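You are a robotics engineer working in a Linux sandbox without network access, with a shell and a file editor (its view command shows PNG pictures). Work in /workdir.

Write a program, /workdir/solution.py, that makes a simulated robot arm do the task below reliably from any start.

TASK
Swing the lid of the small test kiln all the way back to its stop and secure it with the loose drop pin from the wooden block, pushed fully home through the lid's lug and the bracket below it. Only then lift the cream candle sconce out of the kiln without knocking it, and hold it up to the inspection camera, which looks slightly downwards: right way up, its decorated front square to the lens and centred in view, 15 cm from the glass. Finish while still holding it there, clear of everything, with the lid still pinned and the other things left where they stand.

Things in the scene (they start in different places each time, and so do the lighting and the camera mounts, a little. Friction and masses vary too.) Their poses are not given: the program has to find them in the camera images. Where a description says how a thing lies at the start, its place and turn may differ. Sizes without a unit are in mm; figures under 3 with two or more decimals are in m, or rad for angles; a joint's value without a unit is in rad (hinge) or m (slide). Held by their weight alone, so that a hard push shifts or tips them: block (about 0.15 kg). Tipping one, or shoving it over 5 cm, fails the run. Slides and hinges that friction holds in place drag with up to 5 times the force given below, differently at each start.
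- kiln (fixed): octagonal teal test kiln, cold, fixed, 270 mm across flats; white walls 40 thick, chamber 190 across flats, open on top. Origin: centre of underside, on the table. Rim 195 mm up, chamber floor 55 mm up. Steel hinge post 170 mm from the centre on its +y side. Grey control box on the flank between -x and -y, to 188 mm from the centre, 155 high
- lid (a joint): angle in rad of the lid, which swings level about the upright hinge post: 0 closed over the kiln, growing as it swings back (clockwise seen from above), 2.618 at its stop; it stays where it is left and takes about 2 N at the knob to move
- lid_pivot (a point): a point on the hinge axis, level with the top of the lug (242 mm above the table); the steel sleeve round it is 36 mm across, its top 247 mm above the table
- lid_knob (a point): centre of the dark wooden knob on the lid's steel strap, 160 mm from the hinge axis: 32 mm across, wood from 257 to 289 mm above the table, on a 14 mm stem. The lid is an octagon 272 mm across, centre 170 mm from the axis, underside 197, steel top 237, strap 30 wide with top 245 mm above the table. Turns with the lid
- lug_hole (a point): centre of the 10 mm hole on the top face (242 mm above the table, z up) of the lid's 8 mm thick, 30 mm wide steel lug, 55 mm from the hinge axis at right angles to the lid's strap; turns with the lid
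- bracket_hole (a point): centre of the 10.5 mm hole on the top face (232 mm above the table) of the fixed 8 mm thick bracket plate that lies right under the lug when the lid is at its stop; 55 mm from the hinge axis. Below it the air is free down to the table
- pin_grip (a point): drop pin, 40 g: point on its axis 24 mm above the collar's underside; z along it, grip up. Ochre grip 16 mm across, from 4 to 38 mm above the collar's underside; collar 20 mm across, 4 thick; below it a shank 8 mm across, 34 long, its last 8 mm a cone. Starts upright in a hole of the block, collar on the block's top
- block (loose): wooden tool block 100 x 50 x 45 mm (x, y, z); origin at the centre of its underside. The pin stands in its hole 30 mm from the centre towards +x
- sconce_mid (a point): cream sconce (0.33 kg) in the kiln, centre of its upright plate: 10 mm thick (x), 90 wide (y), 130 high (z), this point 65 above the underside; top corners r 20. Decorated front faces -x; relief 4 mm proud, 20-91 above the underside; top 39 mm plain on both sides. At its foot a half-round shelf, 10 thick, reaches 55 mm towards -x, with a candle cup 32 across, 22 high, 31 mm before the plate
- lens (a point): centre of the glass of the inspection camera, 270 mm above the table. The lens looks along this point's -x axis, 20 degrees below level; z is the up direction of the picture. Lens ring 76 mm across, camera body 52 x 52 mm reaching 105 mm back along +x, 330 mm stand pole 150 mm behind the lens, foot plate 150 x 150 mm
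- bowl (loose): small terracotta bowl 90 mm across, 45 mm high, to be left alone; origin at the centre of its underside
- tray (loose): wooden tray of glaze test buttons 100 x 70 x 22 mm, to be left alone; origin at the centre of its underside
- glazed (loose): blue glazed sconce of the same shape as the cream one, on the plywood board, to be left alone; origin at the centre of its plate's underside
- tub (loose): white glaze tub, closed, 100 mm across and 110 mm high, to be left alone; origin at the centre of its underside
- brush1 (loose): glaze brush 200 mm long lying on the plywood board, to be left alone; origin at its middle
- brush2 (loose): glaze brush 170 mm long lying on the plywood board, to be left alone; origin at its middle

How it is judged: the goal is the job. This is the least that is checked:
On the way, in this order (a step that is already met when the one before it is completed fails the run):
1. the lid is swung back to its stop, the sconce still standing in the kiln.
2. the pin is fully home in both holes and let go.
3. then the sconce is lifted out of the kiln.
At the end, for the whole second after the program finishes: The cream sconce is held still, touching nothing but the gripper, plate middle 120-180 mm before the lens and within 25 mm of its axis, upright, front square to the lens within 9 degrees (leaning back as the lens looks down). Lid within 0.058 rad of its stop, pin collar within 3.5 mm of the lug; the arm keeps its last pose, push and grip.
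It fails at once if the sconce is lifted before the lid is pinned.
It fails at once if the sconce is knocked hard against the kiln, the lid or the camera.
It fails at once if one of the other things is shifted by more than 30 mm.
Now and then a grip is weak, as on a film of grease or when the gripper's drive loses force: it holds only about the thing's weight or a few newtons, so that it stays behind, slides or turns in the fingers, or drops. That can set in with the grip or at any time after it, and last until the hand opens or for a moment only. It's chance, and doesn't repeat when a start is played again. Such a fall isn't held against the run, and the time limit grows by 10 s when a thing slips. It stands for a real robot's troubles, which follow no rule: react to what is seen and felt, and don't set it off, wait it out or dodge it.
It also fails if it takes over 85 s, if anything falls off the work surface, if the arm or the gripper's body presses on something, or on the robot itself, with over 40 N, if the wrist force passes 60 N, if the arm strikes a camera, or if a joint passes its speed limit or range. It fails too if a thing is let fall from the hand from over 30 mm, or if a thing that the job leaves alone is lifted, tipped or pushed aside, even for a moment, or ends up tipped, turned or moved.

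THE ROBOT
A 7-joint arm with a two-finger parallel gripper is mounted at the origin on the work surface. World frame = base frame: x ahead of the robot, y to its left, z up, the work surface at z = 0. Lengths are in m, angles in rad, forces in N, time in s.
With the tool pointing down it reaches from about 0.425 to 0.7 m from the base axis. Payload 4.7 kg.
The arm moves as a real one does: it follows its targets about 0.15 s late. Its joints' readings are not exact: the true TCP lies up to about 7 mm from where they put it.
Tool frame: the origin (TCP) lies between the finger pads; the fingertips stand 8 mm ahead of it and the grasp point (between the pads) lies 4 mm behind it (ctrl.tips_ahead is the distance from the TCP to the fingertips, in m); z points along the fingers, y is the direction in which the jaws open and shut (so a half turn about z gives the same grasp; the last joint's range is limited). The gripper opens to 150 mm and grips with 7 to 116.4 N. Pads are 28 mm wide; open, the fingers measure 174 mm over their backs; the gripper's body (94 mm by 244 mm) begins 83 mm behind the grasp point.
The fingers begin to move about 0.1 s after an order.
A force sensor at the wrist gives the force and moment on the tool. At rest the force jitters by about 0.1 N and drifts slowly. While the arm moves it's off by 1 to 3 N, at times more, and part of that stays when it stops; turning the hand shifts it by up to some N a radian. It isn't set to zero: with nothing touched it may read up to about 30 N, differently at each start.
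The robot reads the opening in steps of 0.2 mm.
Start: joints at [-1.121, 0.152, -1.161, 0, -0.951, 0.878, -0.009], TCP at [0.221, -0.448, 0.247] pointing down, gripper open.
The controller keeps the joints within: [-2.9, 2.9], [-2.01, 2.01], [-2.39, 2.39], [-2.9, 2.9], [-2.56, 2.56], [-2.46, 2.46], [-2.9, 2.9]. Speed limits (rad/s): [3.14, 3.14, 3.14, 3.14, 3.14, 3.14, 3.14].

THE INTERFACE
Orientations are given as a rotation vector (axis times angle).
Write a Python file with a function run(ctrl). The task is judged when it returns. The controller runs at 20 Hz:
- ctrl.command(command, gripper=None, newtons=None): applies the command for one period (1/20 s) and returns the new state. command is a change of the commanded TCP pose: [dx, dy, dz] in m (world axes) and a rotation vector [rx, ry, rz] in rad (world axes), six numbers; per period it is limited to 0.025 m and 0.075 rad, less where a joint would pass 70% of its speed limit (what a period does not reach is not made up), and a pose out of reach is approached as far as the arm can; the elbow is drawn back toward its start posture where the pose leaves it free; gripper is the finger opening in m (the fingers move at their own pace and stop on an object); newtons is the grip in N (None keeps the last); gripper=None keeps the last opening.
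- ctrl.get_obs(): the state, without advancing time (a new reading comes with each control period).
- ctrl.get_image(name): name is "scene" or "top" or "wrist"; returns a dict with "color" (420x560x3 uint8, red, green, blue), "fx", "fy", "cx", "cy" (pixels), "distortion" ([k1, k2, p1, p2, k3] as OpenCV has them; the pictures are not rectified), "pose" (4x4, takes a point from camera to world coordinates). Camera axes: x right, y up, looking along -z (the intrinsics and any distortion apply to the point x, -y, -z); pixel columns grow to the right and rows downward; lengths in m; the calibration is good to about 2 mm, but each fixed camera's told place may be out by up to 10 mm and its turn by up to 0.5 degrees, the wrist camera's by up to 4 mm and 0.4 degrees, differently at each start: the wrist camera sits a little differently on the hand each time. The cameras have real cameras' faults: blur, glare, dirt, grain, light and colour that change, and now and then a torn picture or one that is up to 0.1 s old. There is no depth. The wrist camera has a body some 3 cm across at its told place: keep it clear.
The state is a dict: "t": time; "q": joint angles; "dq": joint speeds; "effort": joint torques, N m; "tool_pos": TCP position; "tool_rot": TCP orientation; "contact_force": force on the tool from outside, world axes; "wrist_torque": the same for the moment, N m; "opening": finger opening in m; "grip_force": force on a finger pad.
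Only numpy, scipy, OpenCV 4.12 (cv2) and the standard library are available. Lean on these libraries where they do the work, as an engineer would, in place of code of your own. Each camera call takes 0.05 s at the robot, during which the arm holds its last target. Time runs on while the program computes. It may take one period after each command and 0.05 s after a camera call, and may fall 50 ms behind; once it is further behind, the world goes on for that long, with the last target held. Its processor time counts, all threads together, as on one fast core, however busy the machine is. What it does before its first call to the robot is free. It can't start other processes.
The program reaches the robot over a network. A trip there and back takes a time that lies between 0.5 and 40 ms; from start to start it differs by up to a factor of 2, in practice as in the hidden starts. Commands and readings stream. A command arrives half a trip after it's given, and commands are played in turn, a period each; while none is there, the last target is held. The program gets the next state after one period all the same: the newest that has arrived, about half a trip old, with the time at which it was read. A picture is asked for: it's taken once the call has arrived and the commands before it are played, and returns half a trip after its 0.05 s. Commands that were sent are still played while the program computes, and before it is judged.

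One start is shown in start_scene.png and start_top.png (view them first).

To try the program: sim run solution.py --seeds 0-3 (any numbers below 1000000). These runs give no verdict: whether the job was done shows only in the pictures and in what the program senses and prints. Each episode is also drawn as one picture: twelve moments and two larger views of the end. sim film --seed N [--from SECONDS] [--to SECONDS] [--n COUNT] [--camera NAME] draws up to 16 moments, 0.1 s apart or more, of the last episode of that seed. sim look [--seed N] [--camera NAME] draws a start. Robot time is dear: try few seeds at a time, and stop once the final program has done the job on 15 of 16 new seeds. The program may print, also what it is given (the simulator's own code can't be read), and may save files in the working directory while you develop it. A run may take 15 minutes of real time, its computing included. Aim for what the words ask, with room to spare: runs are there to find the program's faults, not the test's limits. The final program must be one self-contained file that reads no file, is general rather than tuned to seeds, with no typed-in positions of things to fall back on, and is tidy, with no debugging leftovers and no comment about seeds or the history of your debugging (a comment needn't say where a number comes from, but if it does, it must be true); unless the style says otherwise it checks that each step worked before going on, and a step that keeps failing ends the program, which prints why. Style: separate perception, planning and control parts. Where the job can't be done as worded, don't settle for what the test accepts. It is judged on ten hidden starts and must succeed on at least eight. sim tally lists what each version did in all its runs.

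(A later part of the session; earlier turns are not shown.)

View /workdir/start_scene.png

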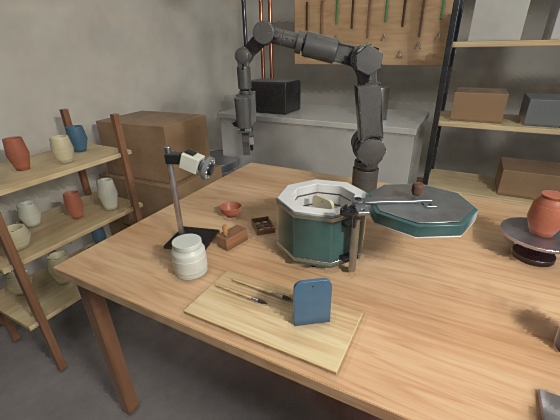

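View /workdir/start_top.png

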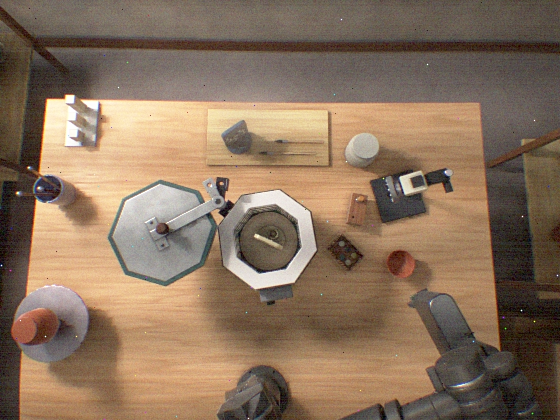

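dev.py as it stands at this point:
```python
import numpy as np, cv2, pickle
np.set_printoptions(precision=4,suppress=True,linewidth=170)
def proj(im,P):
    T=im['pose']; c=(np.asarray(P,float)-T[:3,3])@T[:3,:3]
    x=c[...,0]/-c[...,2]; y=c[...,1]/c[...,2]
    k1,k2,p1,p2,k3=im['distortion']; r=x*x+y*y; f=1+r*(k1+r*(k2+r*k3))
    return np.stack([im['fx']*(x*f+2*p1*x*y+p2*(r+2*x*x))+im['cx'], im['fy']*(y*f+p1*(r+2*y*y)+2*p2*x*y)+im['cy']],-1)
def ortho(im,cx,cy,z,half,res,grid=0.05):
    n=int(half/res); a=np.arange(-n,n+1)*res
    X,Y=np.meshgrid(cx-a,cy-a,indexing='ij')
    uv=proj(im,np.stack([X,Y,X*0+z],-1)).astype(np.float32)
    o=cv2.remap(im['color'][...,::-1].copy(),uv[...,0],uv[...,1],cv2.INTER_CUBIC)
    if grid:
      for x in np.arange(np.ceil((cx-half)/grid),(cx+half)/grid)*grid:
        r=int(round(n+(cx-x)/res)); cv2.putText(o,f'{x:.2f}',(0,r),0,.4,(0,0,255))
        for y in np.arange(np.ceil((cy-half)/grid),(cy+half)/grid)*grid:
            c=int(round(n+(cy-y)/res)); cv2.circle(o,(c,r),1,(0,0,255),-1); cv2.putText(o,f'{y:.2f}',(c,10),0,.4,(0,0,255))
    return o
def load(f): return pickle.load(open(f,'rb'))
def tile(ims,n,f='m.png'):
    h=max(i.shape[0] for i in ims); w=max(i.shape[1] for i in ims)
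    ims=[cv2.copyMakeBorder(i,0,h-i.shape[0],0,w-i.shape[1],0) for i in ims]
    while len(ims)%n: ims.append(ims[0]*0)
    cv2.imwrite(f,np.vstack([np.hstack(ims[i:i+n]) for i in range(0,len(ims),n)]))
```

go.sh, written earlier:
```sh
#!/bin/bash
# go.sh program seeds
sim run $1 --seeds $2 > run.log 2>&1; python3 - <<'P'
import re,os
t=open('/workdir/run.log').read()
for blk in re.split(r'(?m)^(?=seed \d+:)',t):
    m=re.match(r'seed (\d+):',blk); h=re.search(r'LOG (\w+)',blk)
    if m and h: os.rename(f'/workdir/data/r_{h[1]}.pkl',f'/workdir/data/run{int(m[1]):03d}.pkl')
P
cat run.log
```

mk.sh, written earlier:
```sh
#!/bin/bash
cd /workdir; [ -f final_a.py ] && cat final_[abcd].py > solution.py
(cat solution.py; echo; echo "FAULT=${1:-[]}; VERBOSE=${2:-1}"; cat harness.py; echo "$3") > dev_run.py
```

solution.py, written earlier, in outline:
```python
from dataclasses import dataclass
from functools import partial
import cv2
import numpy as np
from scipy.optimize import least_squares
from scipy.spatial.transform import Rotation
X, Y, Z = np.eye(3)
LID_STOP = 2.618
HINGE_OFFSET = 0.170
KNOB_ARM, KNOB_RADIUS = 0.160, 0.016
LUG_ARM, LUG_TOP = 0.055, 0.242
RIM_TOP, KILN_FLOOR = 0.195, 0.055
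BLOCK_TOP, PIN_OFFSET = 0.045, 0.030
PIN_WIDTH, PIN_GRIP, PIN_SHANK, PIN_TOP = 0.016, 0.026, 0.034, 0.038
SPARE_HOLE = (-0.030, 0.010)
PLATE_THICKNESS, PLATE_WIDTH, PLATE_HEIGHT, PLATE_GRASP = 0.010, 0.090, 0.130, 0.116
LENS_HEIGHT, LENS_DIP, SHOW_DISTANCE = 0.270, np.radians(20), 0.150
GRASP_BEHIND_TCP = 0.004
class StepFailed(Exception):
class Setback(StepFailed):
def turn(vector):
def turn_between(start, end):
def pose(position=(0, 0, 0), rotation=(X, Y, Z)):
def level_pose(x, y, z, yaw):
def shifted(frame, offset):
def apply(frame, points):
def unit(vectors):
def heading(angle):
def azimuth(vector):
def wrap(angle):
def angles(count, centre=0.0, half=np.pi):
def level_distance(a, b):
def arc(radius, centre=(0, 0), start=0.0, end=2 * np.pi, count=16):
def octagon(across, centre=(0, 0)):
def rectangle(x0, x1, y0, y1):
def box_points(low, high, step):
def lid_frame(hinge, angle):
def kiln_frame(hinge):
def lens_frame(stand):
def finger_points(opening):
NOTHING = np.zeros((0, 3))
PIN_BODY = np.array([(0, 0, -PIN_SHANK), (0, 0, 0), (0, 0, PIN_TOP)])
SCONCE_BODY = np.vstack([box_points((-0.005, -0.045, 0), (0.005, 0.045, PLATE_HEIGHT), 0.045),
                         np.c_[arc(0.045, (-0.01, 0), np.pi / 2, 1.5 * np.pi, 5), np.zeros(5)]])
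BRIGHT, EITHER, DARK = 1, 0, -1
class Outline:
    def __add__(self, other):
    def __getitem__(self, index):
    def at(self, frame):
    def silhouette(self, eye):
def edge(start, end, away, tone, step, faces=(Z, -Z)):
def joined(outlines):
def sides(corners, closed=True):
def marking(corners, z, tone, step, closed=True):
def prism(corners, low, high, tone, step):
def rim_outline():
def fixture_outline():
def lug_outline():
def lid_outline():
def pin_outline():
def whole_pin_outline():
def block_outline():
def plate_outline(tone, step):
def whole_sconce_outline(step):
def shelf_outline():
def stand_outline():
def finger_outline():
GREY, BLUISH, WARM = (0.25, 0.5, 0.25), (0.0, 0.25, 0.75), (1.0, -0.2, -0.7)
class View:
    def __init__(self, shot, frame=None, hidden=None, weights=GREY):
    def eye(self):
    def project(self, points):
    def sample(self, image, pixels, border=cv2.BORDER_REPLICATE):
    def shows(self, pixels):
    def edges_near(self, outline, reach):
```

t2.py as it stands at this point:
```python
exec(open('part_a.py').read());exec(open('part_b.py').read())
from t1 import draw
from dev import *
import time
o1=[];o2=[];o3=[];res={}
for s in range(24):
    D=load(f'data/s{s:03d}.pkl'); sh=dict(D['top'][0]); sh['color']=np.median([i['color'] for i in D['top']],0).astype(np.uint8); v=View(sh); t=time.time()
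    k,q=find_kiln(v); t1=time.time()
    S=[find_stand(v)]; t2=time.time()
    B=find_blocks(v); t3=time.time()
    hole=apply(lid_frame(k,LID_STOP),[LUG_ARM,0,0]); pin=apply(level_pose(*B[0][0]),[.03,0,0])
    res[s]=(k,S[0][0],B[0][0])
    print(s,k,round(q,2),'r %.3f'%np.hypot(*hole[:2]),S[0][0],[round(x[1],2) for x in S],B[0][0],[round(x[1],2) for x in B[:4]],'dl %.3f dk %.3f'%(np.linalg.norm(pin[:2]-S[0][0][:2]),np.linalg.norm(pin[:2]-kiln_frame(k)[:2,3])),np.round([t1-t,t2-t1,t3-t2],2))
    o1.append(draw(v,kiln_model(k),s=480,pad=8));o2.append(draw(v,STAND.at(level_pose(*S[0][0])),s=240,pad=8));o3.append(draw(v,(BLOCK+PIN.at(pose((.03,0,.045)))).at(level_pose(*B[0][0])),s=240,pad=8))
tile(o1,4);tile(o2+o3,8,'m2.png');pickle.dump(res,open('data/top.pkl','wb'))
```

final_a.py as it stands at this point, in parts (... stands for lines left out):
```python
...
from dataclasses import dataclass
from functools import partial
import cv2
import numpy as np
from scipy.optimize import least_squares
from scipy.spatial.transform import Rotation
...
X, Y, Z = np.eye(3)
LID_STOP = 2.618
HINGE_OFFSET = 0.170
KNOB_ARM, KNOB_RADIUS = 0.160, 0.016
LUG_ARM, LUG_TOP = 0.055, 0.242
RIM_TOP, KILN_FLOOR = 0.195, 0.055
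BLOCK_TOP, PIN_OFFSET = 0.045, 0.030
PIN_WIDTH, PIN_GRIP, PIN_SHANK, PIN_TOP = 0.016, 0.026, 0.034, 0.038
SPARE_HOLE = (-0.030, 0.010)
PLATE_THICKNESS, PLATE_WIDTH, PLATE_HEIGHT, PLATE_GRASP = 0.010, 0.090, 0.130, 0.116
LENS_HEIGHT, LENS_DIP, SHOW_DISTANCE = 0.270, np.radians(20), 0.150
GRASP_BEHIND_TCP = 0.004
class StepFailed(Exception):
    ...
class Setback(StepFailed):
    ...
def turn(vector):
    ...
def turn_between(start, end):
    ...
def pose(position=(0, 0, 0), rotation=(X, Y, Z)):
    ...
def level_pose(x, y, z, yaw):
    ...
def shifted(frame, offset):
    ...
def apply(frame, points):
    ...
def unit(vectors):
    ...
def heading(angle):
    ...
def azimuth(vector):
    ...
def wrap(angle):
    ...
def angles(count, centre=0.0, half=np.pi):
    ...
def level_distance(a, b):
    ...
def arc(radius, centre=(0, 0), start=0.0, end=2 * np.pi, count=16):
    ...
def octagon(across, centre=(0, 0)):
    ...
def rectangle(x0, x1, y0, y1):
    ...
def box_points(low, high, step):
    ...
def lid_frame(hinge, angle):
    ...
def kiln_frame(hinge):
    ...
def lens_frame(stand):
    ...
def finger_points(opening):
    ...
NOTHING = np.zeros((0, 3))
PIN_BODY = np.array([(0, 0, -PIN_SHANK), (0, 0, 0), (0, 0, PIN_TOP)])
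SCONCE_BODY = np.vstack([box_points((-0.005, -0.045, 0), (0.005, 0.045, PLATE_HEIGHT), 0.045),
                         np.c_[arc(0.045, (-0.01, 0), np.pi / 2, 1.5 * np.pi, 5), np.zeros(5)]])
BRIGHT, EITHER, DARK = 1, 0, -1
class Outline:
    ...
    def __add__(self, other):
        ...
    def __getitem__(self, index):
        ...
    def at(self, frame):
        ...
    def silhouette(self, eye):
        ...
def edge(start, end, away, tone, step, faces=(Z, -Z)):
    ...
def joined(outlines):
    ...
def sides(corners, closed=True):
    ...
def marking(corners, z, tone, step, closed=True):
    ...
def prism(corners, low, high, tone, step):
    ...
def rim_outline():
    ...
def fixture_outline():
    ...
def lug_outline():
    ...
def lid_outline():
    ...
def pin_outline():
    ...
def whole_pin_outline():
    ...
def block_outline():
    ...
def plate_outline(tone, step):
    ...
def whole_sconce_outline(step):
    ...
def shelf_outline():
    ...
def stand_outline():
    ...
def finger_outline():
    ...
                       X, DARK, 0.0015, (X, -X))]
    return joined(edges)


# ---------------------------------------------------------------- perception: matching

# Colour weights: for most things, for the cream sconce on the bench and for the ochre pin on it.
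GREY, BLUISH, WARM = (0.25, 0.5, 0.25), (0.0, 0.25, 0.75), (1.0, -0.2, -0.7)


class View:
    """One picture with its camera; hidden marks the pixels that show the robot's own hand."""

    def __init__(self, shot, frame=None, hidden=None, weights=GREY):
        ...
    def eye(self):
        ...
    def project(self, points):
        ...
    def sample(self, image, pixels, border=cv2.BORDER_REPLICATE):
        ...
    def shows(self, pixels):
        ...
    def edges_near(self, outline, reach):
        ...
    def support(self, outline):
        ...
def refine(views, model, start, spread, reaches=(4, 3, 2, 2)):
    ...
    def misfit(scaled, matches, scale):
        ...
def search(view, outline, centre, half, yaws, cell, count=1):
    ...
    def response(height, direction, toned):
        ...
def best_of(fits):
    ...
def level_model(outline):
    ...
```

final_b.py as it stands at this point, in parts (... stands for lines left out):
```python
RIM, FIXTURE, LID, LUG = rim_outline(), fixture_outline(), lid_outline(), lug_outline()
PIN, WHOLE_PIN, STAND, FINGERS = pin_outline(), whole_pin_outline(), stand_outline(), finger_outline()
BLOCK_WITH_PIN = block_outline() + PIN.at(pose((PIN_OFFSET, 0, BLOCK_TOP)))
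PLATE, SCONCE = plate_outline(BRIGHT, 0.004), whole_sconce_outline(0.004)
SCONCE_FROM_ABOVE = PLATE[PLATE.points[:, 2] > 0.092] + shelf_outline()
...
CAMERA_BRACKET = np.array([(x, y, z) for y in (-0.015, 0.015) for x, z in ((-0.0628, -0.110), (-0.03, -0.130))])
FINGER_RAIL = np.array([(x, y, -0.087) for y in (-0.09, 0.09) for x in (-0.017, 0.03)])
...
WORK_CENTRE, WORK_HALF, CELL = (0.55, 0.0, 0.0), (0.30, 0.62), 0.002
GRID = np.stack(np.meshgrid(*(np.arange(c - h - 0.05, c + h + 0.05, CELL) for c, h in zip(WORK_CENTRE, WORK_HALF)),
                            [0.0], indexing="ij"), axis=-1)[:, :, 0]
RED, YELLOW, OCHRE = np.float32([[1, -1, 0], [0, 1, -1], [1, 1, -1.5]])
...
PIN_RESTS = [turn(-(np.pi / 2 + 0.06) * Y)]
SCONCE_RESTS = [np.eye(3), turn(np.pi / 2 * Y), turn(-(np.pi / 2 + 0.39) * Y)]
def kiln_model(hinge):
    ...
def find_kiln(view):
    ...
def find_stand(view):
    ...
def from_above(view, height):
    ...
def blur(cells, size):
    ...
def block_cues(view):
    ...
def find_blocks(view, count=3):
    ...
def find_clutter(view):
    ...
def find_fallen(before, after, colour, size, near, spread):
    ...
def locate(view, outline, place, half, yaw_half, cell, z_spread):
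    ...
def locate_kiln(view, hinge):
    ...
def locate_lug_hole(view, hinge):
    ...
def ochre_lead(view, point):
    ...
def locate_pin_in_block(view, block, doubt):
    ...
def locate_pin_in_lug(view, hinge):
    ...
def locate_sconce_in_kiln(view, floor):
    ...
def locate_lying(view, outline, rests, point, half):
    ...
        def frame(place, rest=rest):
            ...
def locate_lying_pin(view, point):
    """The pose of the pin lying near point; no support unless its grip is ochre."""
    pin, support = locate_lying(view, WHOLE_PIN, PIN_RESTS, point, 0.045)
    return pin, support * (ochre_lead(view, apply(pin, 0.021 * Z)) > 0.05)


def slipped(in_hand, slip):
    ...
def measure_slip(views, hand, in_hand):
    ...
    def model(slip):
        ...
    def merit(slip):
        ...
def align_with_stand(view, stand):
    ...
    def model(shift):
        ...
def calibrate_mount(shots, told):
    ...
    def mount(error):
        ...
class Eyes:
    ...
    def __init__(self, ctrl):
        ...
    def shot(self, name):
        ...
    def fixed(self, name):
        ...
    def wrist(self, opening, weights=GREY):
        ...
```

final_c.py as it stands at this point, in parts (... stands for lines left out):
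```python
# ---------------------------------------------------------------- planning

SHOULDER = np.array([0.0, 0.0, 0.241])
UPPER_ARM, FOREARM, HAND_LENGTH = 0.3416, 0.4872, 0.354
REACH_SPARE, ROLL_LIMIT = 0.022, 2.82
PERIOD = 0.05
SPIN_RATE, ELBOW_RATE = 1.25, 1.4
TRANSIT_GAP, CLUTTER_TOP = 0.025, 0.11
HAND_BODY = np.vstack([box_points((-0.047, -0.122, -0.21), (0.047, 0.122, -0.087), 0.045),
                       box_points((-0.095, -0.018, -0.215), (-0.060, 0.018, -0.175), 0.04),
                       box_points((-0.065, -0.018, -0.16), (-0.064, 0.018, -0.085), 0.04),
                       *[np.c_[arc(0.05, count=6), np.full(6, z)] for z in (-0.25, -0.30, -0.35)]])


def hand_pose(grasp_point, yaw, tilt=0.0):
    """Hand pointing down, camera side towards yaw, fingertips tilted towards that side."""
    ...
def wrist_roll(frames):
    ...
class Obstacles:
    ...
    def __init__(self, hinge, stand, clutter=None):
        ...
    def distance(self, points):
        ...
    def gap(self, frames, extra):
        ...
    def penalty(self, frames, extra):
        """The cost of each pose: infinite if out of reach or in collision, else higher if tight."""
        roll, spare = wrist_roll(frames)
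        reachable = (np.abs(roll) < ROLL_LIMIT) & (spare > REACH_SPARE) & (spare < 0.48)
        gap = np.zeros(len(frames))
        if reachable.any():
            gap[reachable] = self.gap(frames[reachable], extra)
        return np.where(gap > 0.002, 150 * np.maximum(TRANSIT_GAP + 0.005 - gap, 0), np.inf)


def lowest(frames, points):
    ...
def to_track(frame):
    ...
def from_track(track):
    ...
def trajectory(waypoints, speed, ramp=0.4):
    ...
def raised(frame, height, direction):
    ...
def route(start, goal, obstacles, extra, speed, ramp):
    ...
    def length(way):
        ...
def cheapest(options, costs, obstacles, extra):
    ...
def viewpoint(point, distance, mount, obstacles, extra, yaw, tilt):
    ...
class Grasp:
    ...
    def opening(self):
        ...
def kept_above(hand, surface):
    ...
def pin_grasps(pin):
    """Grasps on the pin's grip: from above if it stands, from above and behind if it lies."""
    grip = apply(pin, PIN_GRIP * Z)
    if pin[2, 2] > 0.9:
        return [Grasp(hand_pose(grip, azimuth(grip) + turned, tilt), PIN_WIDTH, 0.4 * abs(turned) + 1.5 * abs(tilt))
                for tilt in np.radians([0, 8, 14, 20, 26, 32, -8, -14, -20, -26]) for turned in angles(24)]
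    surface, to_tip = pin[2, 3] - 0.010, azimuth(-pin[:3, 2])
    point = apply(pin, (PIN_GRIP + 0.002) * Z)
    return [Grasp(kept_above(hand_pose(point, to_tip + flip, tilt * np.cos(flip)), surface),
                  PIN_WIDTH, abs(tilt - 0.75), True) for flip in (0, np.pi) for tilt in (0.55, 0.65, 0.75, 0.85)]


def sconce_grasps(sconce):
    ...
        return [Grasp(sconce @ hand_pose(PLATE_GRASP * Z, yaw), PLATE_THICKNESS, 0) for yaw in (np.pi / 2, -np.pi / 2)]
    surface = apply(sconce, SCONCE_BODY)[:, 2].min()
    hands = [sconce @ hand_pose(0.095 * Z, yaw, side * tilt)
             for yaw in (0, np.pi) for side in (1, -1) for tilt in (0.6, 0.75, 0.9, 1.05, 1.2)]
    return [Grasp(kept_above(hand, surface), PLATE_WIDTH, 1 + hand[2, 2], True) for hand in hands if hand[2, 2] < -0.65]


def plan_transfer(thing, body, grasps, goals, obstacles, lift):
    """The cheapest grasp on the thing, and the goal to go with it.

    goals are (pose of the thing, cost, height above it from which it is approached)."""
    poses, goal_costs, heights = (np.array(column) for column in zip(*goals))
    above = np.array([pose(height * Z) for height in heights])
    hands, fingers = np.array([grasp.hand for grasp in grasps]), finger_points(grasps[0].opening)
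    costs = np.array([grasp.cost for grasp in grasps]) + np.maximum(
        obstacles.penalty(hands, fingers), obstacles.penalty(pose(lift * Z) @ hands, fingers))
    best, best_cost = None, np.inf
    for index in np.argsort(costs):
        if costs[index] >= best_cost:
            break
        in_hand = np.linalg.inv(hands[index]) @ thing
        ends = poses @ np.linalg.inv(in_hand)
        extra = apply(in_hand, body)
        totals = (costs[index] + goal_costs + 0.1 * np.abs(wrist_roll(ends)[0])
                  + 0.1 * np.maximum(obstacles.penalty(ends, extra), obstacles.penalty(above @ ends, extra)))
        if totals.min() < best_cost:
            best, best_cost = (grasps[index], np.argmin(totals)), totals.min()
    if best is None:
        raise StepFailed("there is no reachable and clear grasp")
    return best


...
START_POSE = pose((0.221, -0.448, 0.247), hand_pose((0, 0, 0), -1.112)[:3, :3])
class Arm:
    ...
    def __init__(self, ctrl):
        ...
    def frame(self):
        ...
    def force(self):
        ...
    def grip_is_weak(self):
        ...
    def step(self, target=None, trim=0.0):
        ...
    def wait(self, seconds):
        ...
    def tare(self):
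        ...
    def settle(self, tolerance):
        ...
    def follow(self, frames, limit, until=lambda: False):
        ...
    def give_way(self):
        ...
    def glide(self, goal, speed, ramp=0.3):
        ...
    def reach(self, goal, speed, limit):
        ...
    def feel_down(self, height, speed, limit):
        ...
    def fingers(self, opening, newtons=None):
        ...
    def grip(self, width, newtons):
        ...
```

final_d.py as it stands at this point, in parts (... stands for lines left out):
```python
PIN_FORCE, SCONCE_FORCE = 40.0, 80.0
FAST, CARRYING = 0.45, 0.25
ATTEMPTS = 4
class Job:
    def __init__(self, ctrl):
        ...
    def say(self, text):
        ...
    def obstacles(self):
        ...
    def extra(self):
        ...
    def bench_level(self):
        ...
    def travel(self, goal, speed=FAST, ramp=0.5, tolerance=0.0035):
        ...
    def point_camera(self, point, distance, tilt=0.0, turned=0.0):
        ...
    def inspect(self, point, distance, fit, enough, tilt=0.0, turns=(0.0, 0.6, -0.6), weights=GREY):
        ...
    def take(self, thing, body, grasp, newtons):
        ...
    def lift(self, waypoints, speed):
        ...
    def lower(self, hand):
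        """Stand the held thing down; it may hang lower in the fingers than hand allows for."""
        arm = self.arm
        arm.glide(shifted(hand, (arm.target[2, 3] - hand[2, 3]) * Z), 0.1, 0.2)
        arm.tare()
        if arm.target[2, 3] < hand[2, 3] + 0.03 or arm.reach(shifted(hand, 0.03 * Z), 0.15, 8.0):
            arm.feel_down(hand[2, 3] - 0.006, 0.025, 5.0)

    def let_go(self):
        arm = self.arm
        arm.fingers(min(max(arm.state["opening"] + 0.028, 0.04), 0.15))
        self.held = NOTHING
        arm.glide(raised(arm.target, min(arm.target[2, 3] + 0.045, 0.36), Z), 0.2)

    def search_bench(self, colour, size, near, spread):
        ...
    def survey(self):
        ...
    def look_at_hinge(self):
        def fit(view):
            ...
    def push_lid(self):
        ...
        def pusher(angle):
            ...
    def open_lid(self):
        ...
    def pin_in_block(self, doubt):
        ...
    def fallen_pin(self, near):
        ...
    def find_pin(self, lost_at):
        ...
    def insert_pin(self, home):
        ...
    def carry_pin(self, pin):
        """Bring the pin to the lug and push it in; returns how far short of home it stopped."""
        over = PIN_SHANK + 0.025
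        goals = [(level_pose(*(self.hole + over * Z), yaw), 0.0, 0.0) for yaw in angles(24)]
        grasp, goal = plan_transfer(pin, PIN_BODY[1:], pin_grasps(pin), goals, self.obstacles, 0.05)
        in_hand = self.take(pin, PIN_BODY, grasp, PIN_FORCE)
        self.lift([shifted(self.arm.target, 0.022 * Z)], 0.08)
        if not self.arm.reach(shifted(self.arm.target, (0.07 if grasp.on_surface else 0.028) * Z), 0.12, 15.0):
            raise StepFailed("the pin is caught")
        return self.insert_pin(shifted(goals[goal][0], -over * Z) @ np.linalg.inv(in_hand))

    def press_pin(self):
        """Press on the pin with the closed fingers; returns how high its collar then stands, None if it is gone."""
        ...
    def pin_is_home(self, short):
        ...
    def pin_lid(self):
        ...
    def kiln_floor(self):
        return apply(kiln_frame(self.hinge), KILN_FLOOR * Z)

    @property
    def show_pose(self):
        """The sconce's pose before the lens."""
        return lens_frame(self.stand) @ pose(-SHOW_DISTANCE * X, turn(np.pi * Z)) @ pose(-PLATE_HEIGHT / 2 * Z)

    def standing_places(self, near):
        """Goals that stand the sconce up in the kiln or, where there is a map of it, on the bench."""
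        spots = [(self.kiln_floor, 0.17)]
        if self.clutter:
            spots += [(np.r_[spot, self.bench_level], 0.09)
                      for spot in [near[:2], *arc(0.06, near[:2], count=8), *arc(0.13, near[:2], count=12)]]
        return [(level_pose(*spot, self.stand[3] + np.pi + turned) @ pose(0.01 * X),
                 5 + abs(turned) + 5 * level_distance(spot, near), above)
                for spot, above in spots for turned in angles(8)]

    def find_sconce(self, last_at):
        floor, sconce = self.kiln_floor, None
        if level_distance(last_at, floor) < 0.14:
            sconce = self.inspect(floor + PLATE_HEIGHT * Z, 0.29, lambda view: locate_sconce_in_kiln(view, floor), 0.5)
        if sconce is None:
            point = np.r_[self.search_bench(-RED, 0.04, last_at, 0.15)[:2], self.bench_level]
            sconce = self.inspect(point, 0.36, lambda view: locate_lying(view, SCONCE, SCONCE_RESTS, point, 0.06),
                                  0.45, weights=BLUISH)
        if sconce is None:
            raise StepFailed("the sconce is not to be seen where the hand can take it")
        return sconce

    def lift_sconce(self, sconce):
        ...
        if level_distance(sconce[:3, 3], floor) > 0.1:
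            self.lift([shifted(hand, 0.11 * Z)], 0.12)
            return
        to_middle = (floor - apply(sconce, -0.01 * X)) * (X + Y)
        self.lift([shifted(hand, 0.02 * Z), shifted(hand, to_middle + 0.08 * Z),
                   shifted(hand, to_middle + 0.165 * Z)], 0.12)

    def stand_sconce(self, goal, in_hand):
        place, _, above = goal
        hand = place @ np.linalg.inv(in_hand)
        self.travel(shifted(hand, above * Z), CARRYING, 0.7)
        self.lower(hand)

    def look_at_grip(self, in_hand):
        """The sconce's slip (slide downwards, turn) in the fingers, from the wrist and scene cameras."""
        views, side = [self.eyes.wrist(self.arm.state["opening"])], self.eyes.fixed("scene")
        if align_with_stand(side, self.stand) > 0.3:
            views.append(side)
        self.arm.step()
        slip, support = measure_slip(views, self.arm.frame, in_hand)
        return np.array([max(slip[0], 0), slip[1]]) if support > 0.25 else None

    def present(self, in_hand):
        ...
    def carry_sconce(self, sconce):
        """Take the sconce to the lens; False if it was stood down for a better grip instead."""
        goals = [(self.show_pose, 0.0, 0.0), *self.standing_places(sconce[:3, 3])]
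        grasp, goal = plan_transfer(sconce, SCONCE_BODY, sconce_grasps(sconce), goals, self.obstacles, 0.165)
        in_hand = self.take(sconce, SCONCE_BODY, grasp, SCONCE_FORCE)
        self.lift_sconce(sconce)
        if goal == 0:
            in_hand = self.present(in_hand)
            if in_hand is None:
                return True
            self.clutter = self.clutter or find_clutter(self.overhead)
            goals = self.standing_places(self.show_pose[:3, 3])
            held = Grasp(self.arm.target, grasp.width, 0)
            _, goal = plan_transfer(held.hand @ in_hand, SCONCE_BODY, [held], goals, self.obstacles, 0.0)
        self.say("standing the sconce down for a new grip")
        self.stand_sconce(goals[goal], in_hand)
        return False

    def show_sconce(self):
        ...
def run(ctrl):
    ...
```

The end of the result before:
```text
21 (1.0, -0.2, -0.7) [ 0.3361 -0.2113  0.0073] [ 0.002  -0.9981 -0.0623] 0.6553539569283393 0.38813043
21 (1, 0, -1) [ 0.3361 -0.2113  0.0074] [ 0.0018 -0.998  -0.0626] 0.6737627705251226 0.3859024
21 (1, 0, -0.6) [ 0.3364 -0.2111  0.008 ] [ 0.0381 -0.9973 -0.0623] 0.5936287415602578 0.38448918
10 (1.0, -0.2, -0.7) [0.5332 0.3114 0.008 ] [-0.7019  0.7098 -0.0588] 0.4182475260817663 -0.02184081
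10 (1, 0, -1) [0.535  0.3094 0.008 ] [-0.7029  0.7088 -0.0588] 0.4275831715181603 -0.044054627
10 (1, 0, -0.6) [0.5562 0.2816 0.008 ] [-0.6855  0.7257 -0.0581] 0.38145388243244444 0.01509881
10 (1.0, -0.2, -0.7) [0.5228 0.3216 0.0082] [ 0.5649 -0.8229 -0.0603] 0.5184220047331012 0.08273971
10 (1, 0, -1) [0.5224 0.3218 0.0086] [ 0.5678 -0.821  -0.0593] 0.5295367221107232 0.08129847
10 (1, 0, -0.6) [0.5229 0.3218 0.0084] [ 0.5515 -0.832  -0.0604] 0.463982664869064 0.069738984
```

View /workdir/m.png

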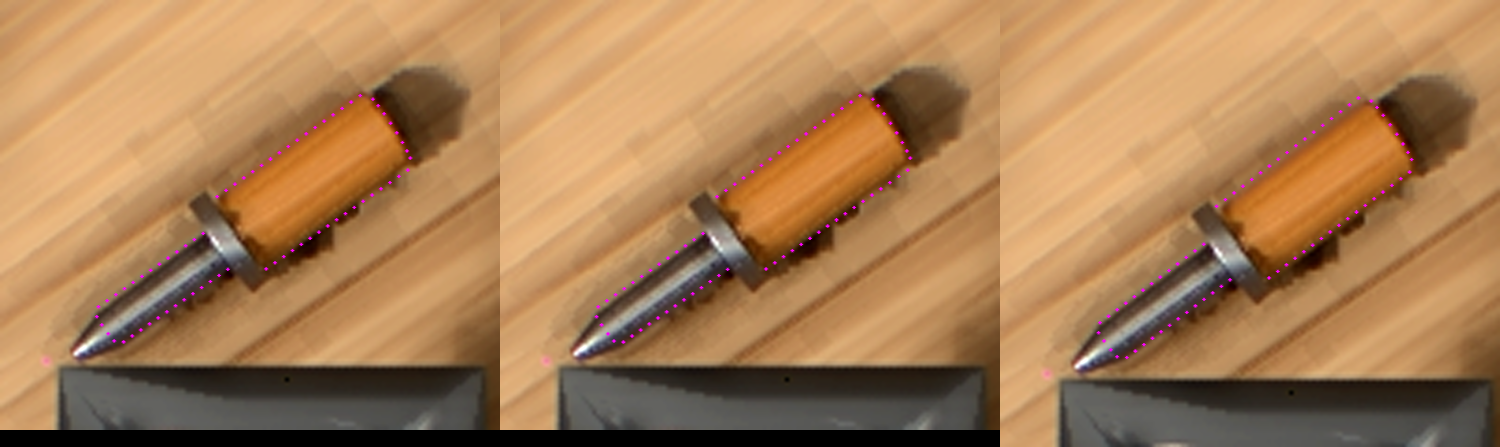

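```bash
cd /workdir && sed -i 's/(1.0, -0.2, -0.7)/(1.0, 0.0, -1.0)/' final_a.py && sed -i 's/0.021 \* Z)) > 0.05)/0.021 * Z)) > 0.12)/' final_b.py && ./mk.sh "[(40.0,2.1,'drop')]" 1; ./go.sh dev_run.py 21; python3 - <<'E'
from solution import *
from dev import *
top=load('data/top.pkl'); out=[]
for s in range(24):
    D=load(f'data/s{s:03d}.pkl'); im=ortho(D['top'][0],.55,-.2,.01,.32,.002,0); cv2.putText(im,str(s),(3,20),0,.7,(0,0,255),2); out.append(im)
tile(out,6)
E
```

View /workdir/m.png

```text
seed 21: ran (28.67 s, 1.26 s of it while the program computed)
  peaks (forces smoothed over 0.04 s; joint_speed as a share of its limit): {'wrist_N': 22.02, 'joint_speed': 0.46}
  printed:
            [3.6 locate [ 0.5104 -0.4398 -0.0012 -1.2793] 0.55]
      3.6 s  found the kiln and the inspection camera
            [6.4 locate_kiln [ 0.6255  0.2179 -0.0002 -0.6335  2.2759] 0.69]
            [13.4 locate_kiln [ 0.6253  0.2179 -0.0005 -0.633   2.6197] 0.66]
     13.4 s  the lid is at its stop (2.620 rad)
            [16.1 locate [ 0.2815 -0.3477 -0.0008 -0.726 ] 0.55]
            [16.1 locate_pin_in_block [ 0.304  -0.3673  0.0442  0.      1.    ] 0.61]
    INJECT 40.0 2.1 drop 20.9833 [ 0.3188 -0.341   0.1307]
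     21.6 s  pin: it slipped out of the fingers
            [24.7 search_bench [ 0.436 -0.154  0.01 ]]
            [26.9 locate_lying [ 0.4225 -0.1705  0.01    0.9893 -0.0597] 0.73]
     26.9 s  stopped: there is no reachable and clear grasp
    LOG 16cd44 t=27.4
seed 21 drawn, picture: /workdir/pics/film_67_21.png
1 run
```

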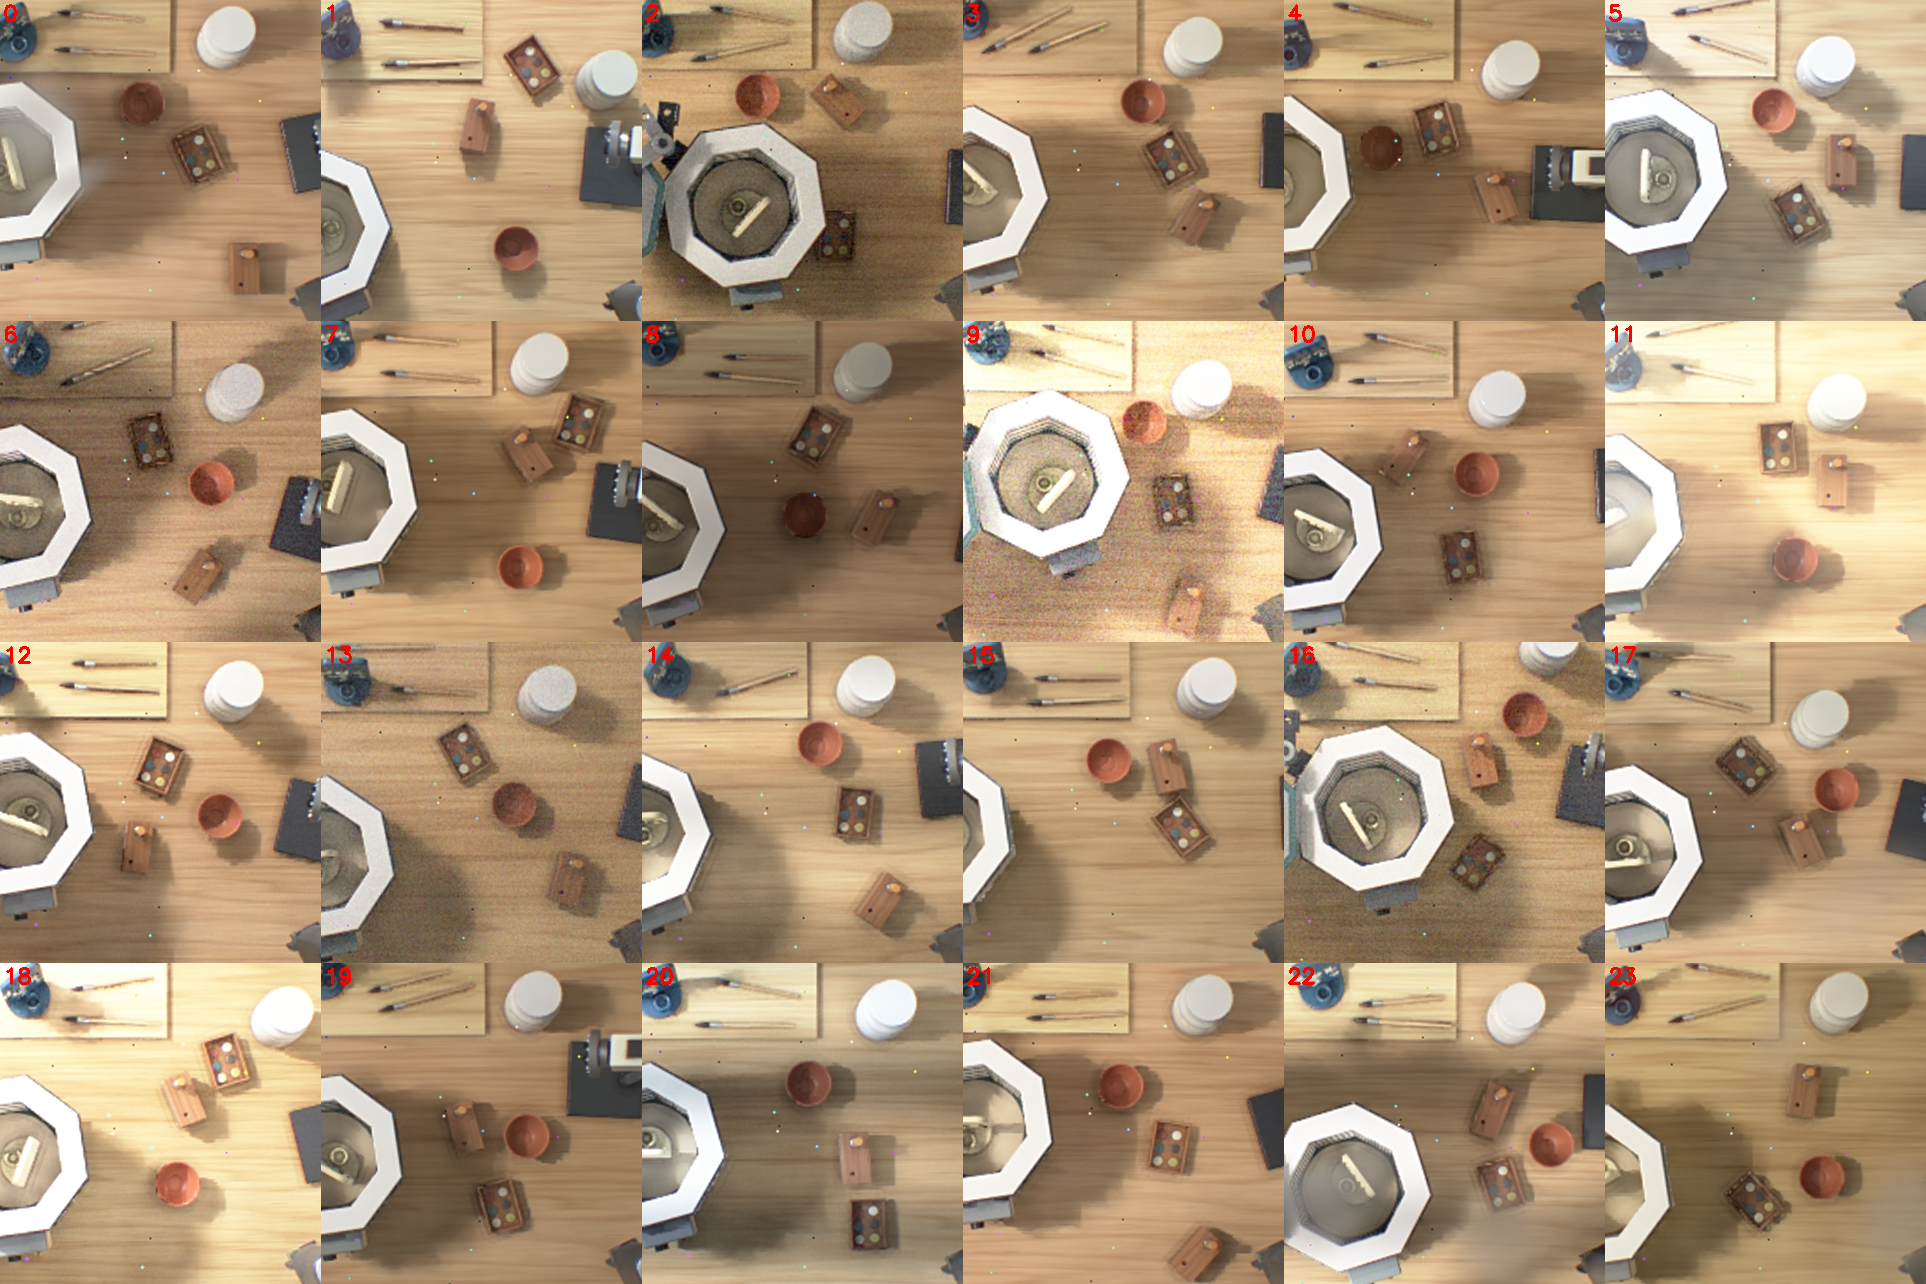

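```bash
cd /workdir && cat > t9.py <<'E'
from solution import *
from dev import *
L,I,N=load('data/run021.pkl'); T=[i for n,o,i in I if n=='top']
ov=View(dict(T[0],color=np.uint8(np.median([t['color'] for t in T[:3]],0))))
n=[n for n in N if n[0]=='lying'][0]; v=View(n[1],None,n[2]==0,WARM); P,q=locate_lying_pin(v,np.array([.436,-.154,0])); print(P)
hinge=np.array([0.6253,0.2179,-0.0005,-0.633,2.6197]); stand=np.array([0.5104,-0.4398,-0.0012,-1.2793])
ob=Obstacles(hinge,stand,find_clutter(ov)); hole=apply(lid_frame(hinge,hinge[4]),(LUG_ARM,0,LUG_TOP))
goals=np.array([level_pose(*(hole+.059*Z),y) for y in angles(24)])
for g in pin_grasps(P):
    f=finger_points(g.opening); ih=np.linalg.inv(g.hand)@P; e=goals@np.linalg.inv(ih)
    print(g.hand[:3,2],wrist_roll(g.hand),ob.gap(g.hand[None],f),Obstacles(hinge,stand).distance(apply(g.hand,HAND_BODY)).min(),np.isfinite(ob.penalty(e,apply(ih,PIN_BODY[1:]))).sum())
c=ob.clutter; im=np.uint8(np.clip(np.exp(from_above(ov,.03))-ov.floor,0,255))[...,::-1].copy(); im[c[0][0]==0,1]=255; im[c[1][0]==0,0]=255
for p in apply(P,PIN_BODY): cv2.circle(im,tuple(((p-GRID[0,0])[1::-1]/CELL).astype(int).tolist()),2,(0,0,255),-1)
tile([cv2.resize(im[::-1,::-1],None,fx=2,fy=2)],1)
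E
python3 t9.py
```

View /workdir/m.png

```text
[[ 0.0332  0.8256  0.5633  0.4224]
 [ 0.0499 -0.5643  0.8241 -0.1706]
 [ 0.9982  0.0007 -0.0599  0.0108]
 [ 0.      0.      0.      1.    ]]
[-0.295  -0.4315 -0.8525] (np.float64(2.3346015597767797), np.float64(0.28201785240992094)) [-0.022] -0.021997498658390346 10
[-0.3415 -0.4996 -0.7961] (np.float64(2.3879043379886884), np.float64(0.2675242581437647)) [-0.0242] -0.024162613581527173 10
[-0.3847 -0.5627 -0.7317] (np.float64(2.432621634054683), np.float64(0.25283290117940826)) [-0.0259] -0.025866831258973766 10
[-0.424  -0.6202 -0.66  ] (np.float64(2.469728977859805), np.float64(0.23808340214929746)) [-0.0253] -0.025331094930081052 10
[-0.295  -0.4315 -0.8525] (np.float64(-0.8069910938130134), np.float64(0.28201785240992094)) [-0.0243] -0.024287970131950748 11
[-0.3415 -0.4996 -0.7961] (np.float64(-0.7536883156011048), np.float64(0.2675242581437647)) [-0.0257] -0.025721904035260798 11
[-0.3847 -0.5627 -0.7317] (np.float64(-0.70897101953511), np.float64(0.25283290117940826)) [-0.0259] -0.025866831258973724 11
[-0.424  -0.6202 -0.66  ] (np.float64(-0.6718636757299883), np.float64(0.23808340214929746)) [-0.0253] -0.025331094930081066 11
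```

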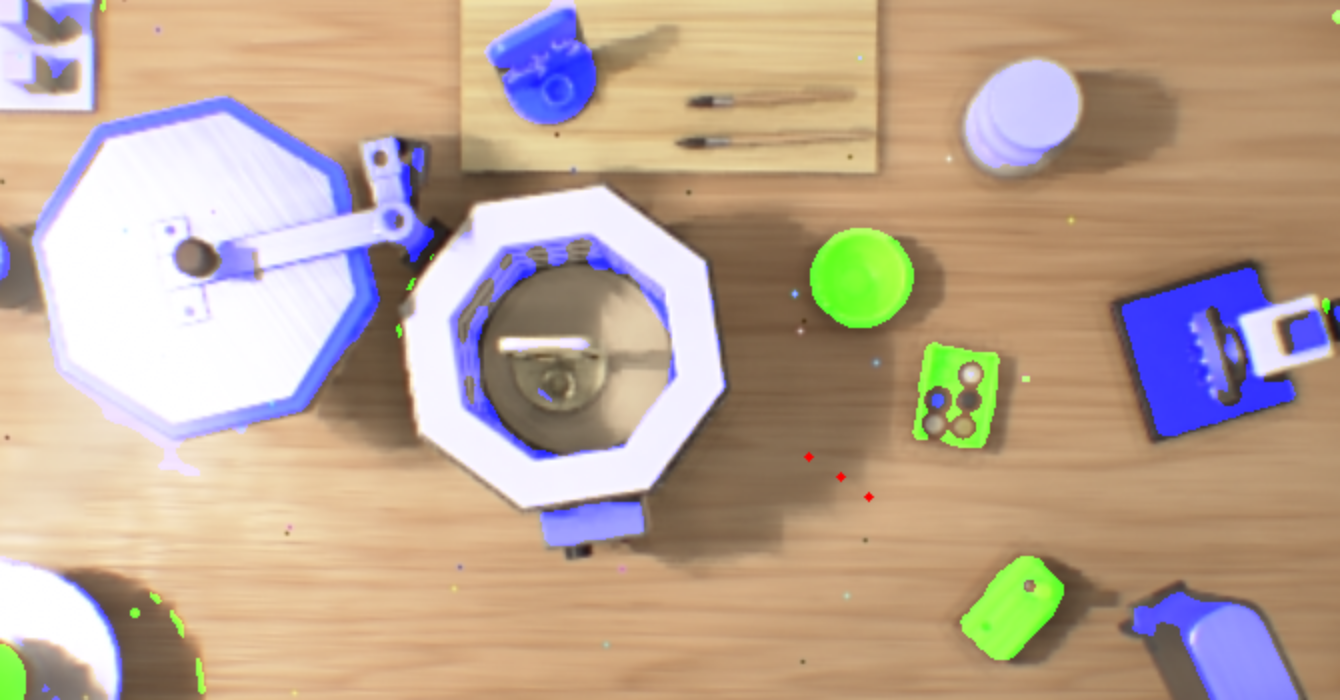

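```bash
cd /workdir && python3 - <<'E'
c=open('final_c.py').read(); d=open('final_d.py').read()
def rep(s,a,c):
    assert s.count(a)==1,a
    return s.replace(a,c)
c=rep(c,"(spare < 0.48)\n","(spare < 0.48) & (frames[:, 2, 2] < -0.4)\n")
c=rep(c,"PIN_WIDTH, abs(tilt - 0.75), True) for flip in (0, np.pi) for tilt in (0.55, 0.65, 0.75, 0.85)]",
 "PIN_WIDTH, abs(tilt - 0.75), True) for tilt in (0.75, 0.85, 0.65, 0.55, 0.0) for flip in (0, np.pi)]")
c=rep(c,'''def plan_transfer(''','''def spots_round(near, level):
    return [np.r_[spot, level] for spot in [near[:2], *arc(0.06, near[:2], count=8), *arc(0.13, near[:2], count=12)]]


def lying_places(near, level, obstacles):
    """Goals that lay the pin on the bench, turned so that it can be taken at a slant."""
    lying = pose(0.010 * Z, PIN_RESTS[0])
    places = np.array([level_pose(*spot, yaw) @ lying for spot in spots_round(near, level) for yaw in angles(8)])
    slanted = pin_grasps(lying)[0]
    costs = obstacles.penalty(places @ np.linalg.inv(lying) @ slanted.hand, finger_points(slanted.opening))
    return [(place, DETOUR + cost + 5 * level_distance(place[:3, 3], near), 0.06)
            for place, cost in zip(places, costs) if np.isfinite(cost)]


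def standing_places(near, level, obstacles, yaw):
    """Goals that stand the sconce, about as turned by yaw, in the kiln or on a bench whose clutter is known."""
    spots = [(apply(obstacles.kiln, KILN_FLOOR * Z), 0.17)]
    if obstacles.clutter:
        spots += [(spot, 0.09) for spot in spots_round(near, level)]
    return [(level_pose(*spot, yaw + turned) @ pose(0.01 * X),
             DETOUR + abs(turned) + 5 * level_distance(spot, near), above)
            for spot, above in spots for turned in angles(8)]


def plan_transfer(''')
c=rep(c,"TRANSIT_GAP, CLUTTER_TOP = 0.025, 0.11\n","TRANSIT_GAP, CLUTTER_TOP = 0.025, 0.11\nDETOUR = 5.0\n")
i=d.index("    def standing_places(self"); j=d.index("    def find_sconce")
d=d[:i]+'''    def places_to_stand(self, near):
        return standing_places(near, self.bench_level, self.obstacles, self.stand[3] + np.pi)

'''+d[j:]
d=d.replace("self.standing_places(","self.places_to_stand(")
i=d.index("    def stand_sconce(self"); j=d.index("    def look_at_grip")
d=d[:i]+d[j:]
d=rep(d,"    def let_go(self):",'''    def set_down(self, goal, in_hand):
        place, _, above = goal
        hand = place @ np.linalg.inv(in_hand)
        self.travel(shifted(hand, above * Z), CARRYING, 0.7)
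        self.lower(hand)

    def let_go(self):''')
d=rep(d,"self.stand_sconce(","self.set_down(")
d=rep(d,'''        goals = [(level_pose(*(self.hole + over * Z), yaw), 0.0, 0.0) for yaw in angles(24)]
''','''        goals = [(level_pose(*(self.hole + over * Z), yaw), 0.0, 0.0) for yaw in angles(24)]
        if self.clutter:
            goals += lying_places(pin[:3, 3], self.bench_level, self.obstacles)
''')
d=rep(d,'''            raise StepFailed("the pin is caught")
''','''            raise StepFailed("the pin is caught")
        if goals[goal][1] >= DETOUR:
            self.set_down(goals[goal], in_hand)
            raise Setback("laid down for a better grip")
''')
open('final_c.py','w').write(c); open('final_d.py','w').write(d)
E
./mk.sh; cat >> t9.py <<'E'
import time; t=time.time()
G=[(g,0.,0.) for g in goals]+lying_places(P[:3,3],0,ob); g,k=plan_transfer(P,PIN_BODY[1:],pin_grasps(P),G,ob,.05); print(g,k,G[k],time.time()-t)
E
python3 t9.py | tail -10
./mk.sh "[(40.0,2.0,'drop')]" 1; ./go.sh dev_run.py 21
./mk.sh "[]" 0 "
_pt=plan_transfer; _n=[0]
def plan_transfer(thing,body,grasps,goals,ob,lift):
    if body is SCONCE_BODY and _n[0]==0:
        _n[0]=1; goals=[(goals[0][0],50.,0.)]+list(goals[1:])
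    return _pt(thing,body,grasps,goals,ob,lift)"; ./go.sh dev_run.py 13
```

```text
[-0.295  -0.4315 -0.8525] (np.float64(-0.8069910938130134), np.float64(0.28201785240992094)) [-0.0243] -0.024287970131950748 11
[ 0.  0. -1.] (np.float64(1.8456825468243827), np.float64(0.35048976974065066)) [0.0129] 0.04410817098662406 0
[ 0.  0. -1.] (np.float64(-1.2959101067654104), np.float64(0.35048976974065066)) [0.0007] 0.000717798061707825 0
Grasp(hand=array([[ 0.5643,  0.8255,  0.    ,  0.4381],
       [ 0.8255, -0.5643,  0.    , -0.1475],
       [ 0.    ,  0.    , -1.    ,  0.0098],
       [ 0.    ,  0.    ,  0.    ,  1.    ]]), width=0.016, cost=0.75, on_surface=True) 27 (array([[-0.0424, -0.7071, -0.7058,  0.3799],
       [-0.0424,  0.7071, -0.7058, -0.1281],
       [ 0.9982,  0.    , -0.06  ,  0.01  ],
       [ 0.    ,  0.    ,  0.    ,  1.    ]]), np.float64(5.3), 0.06) 0.014751672744750977
seed 21: ran (56.12 s, 1.48 s of it while the program computed)
  peaks (forces smoothed over 0.04 s; joint_speed as a share of its limit): {'wrist_N': 23.62, 'joint_speed': 0.51}
  printed:
            [3.8 locate [ 0.5102 -0.4395 -0.0027 -1.2793] 0.53]
      3.8 s  found the kiln and the inspection camera
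            [6.4 locate_kiln [ 0.6245  0.2178 -0.0023 -0.6285  2.2849] 0.67]
            [13.6 locate_kiln [ 0.625   0.2177 -0.0016 -0.6333  2.6197] 0.66]
     13.6 s  the lid is at its stop (2.620 rad)
            [16.3 locate [ 0.2813 -0.3473 -0.0021 -0.7243] 0.58]
            [16.3 locate_pin_in_block [ 0.3038 -0.367   0.0429  0.      1.    ] 0.65]
     19.9 s  pin: the grip weakened or the thing caught while lifting
            [22.0 locate [ 0.2814 -0.3474 -0.0021 -0.7224] 0.56]
            [22.0 locate_pin_in_block [ 0.3041 -0.3669  0.0429  0.      1.    ] 0.63]
    INJECT 40.0 2.0 drop 24.45 [ 0.3051 -0.3679  0.0649]
     24.9 s  the grip is weak or empty
     26.9 s  pin: the grip weakened or the thing caught while lifting
            [29.0 locate [ 0.2809 -0.3469 -0.0021 -0.7216] 0.54]
            [29.0 locate_pin_in_block [ 0.3036 -0.3666  0.0429  0.      1.    ] 0.62]
            [40.0 insert_pin -0.0021349754127944487]
            [42.7 locate_pin_in_lug [0.0017 2.625 ] 0.60]
     42.7 s  the pin is home
            [44.3 locate_sconce_in_kiln [0.5291 0.0952 0.0537 0.0165 1.    ] 0.82]
            [53.9 measure_slip [-0.0084  0.0211] 0.54]
            [54.5 measure_slip [-0.0087  0.0133] 0.54]
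     54.6 s  the sconce is held before the lens
    LOG 16cd44 t=54.8
seed 21 drawn, picture: /workdir/pics/film_68_21.png
1 run
seed 13: ran (55.65 s, 1.55 s of it while the program computed)
  peaks (forces smoothed over 0.04 s; joint_speed as a share of its limit): {'wrist_N': 22.68, 'joint_speed': 0.53}
  printed:
      3.7 s  found the kiln and the inspection camera
     13.7 s  the lid is at its stop (2.619 rad)
            [26.9 insert_pin -0.00047372057350447694]
     29.6 s  the pin is home
     37.1 s  standing the sconce down for a new grip
     54.1 s  the sconce is held before the lens
    LOG d35051 t=54.3
seed 13 drawn, picture: /workdir/pics/film_69_13.png
1 run
```

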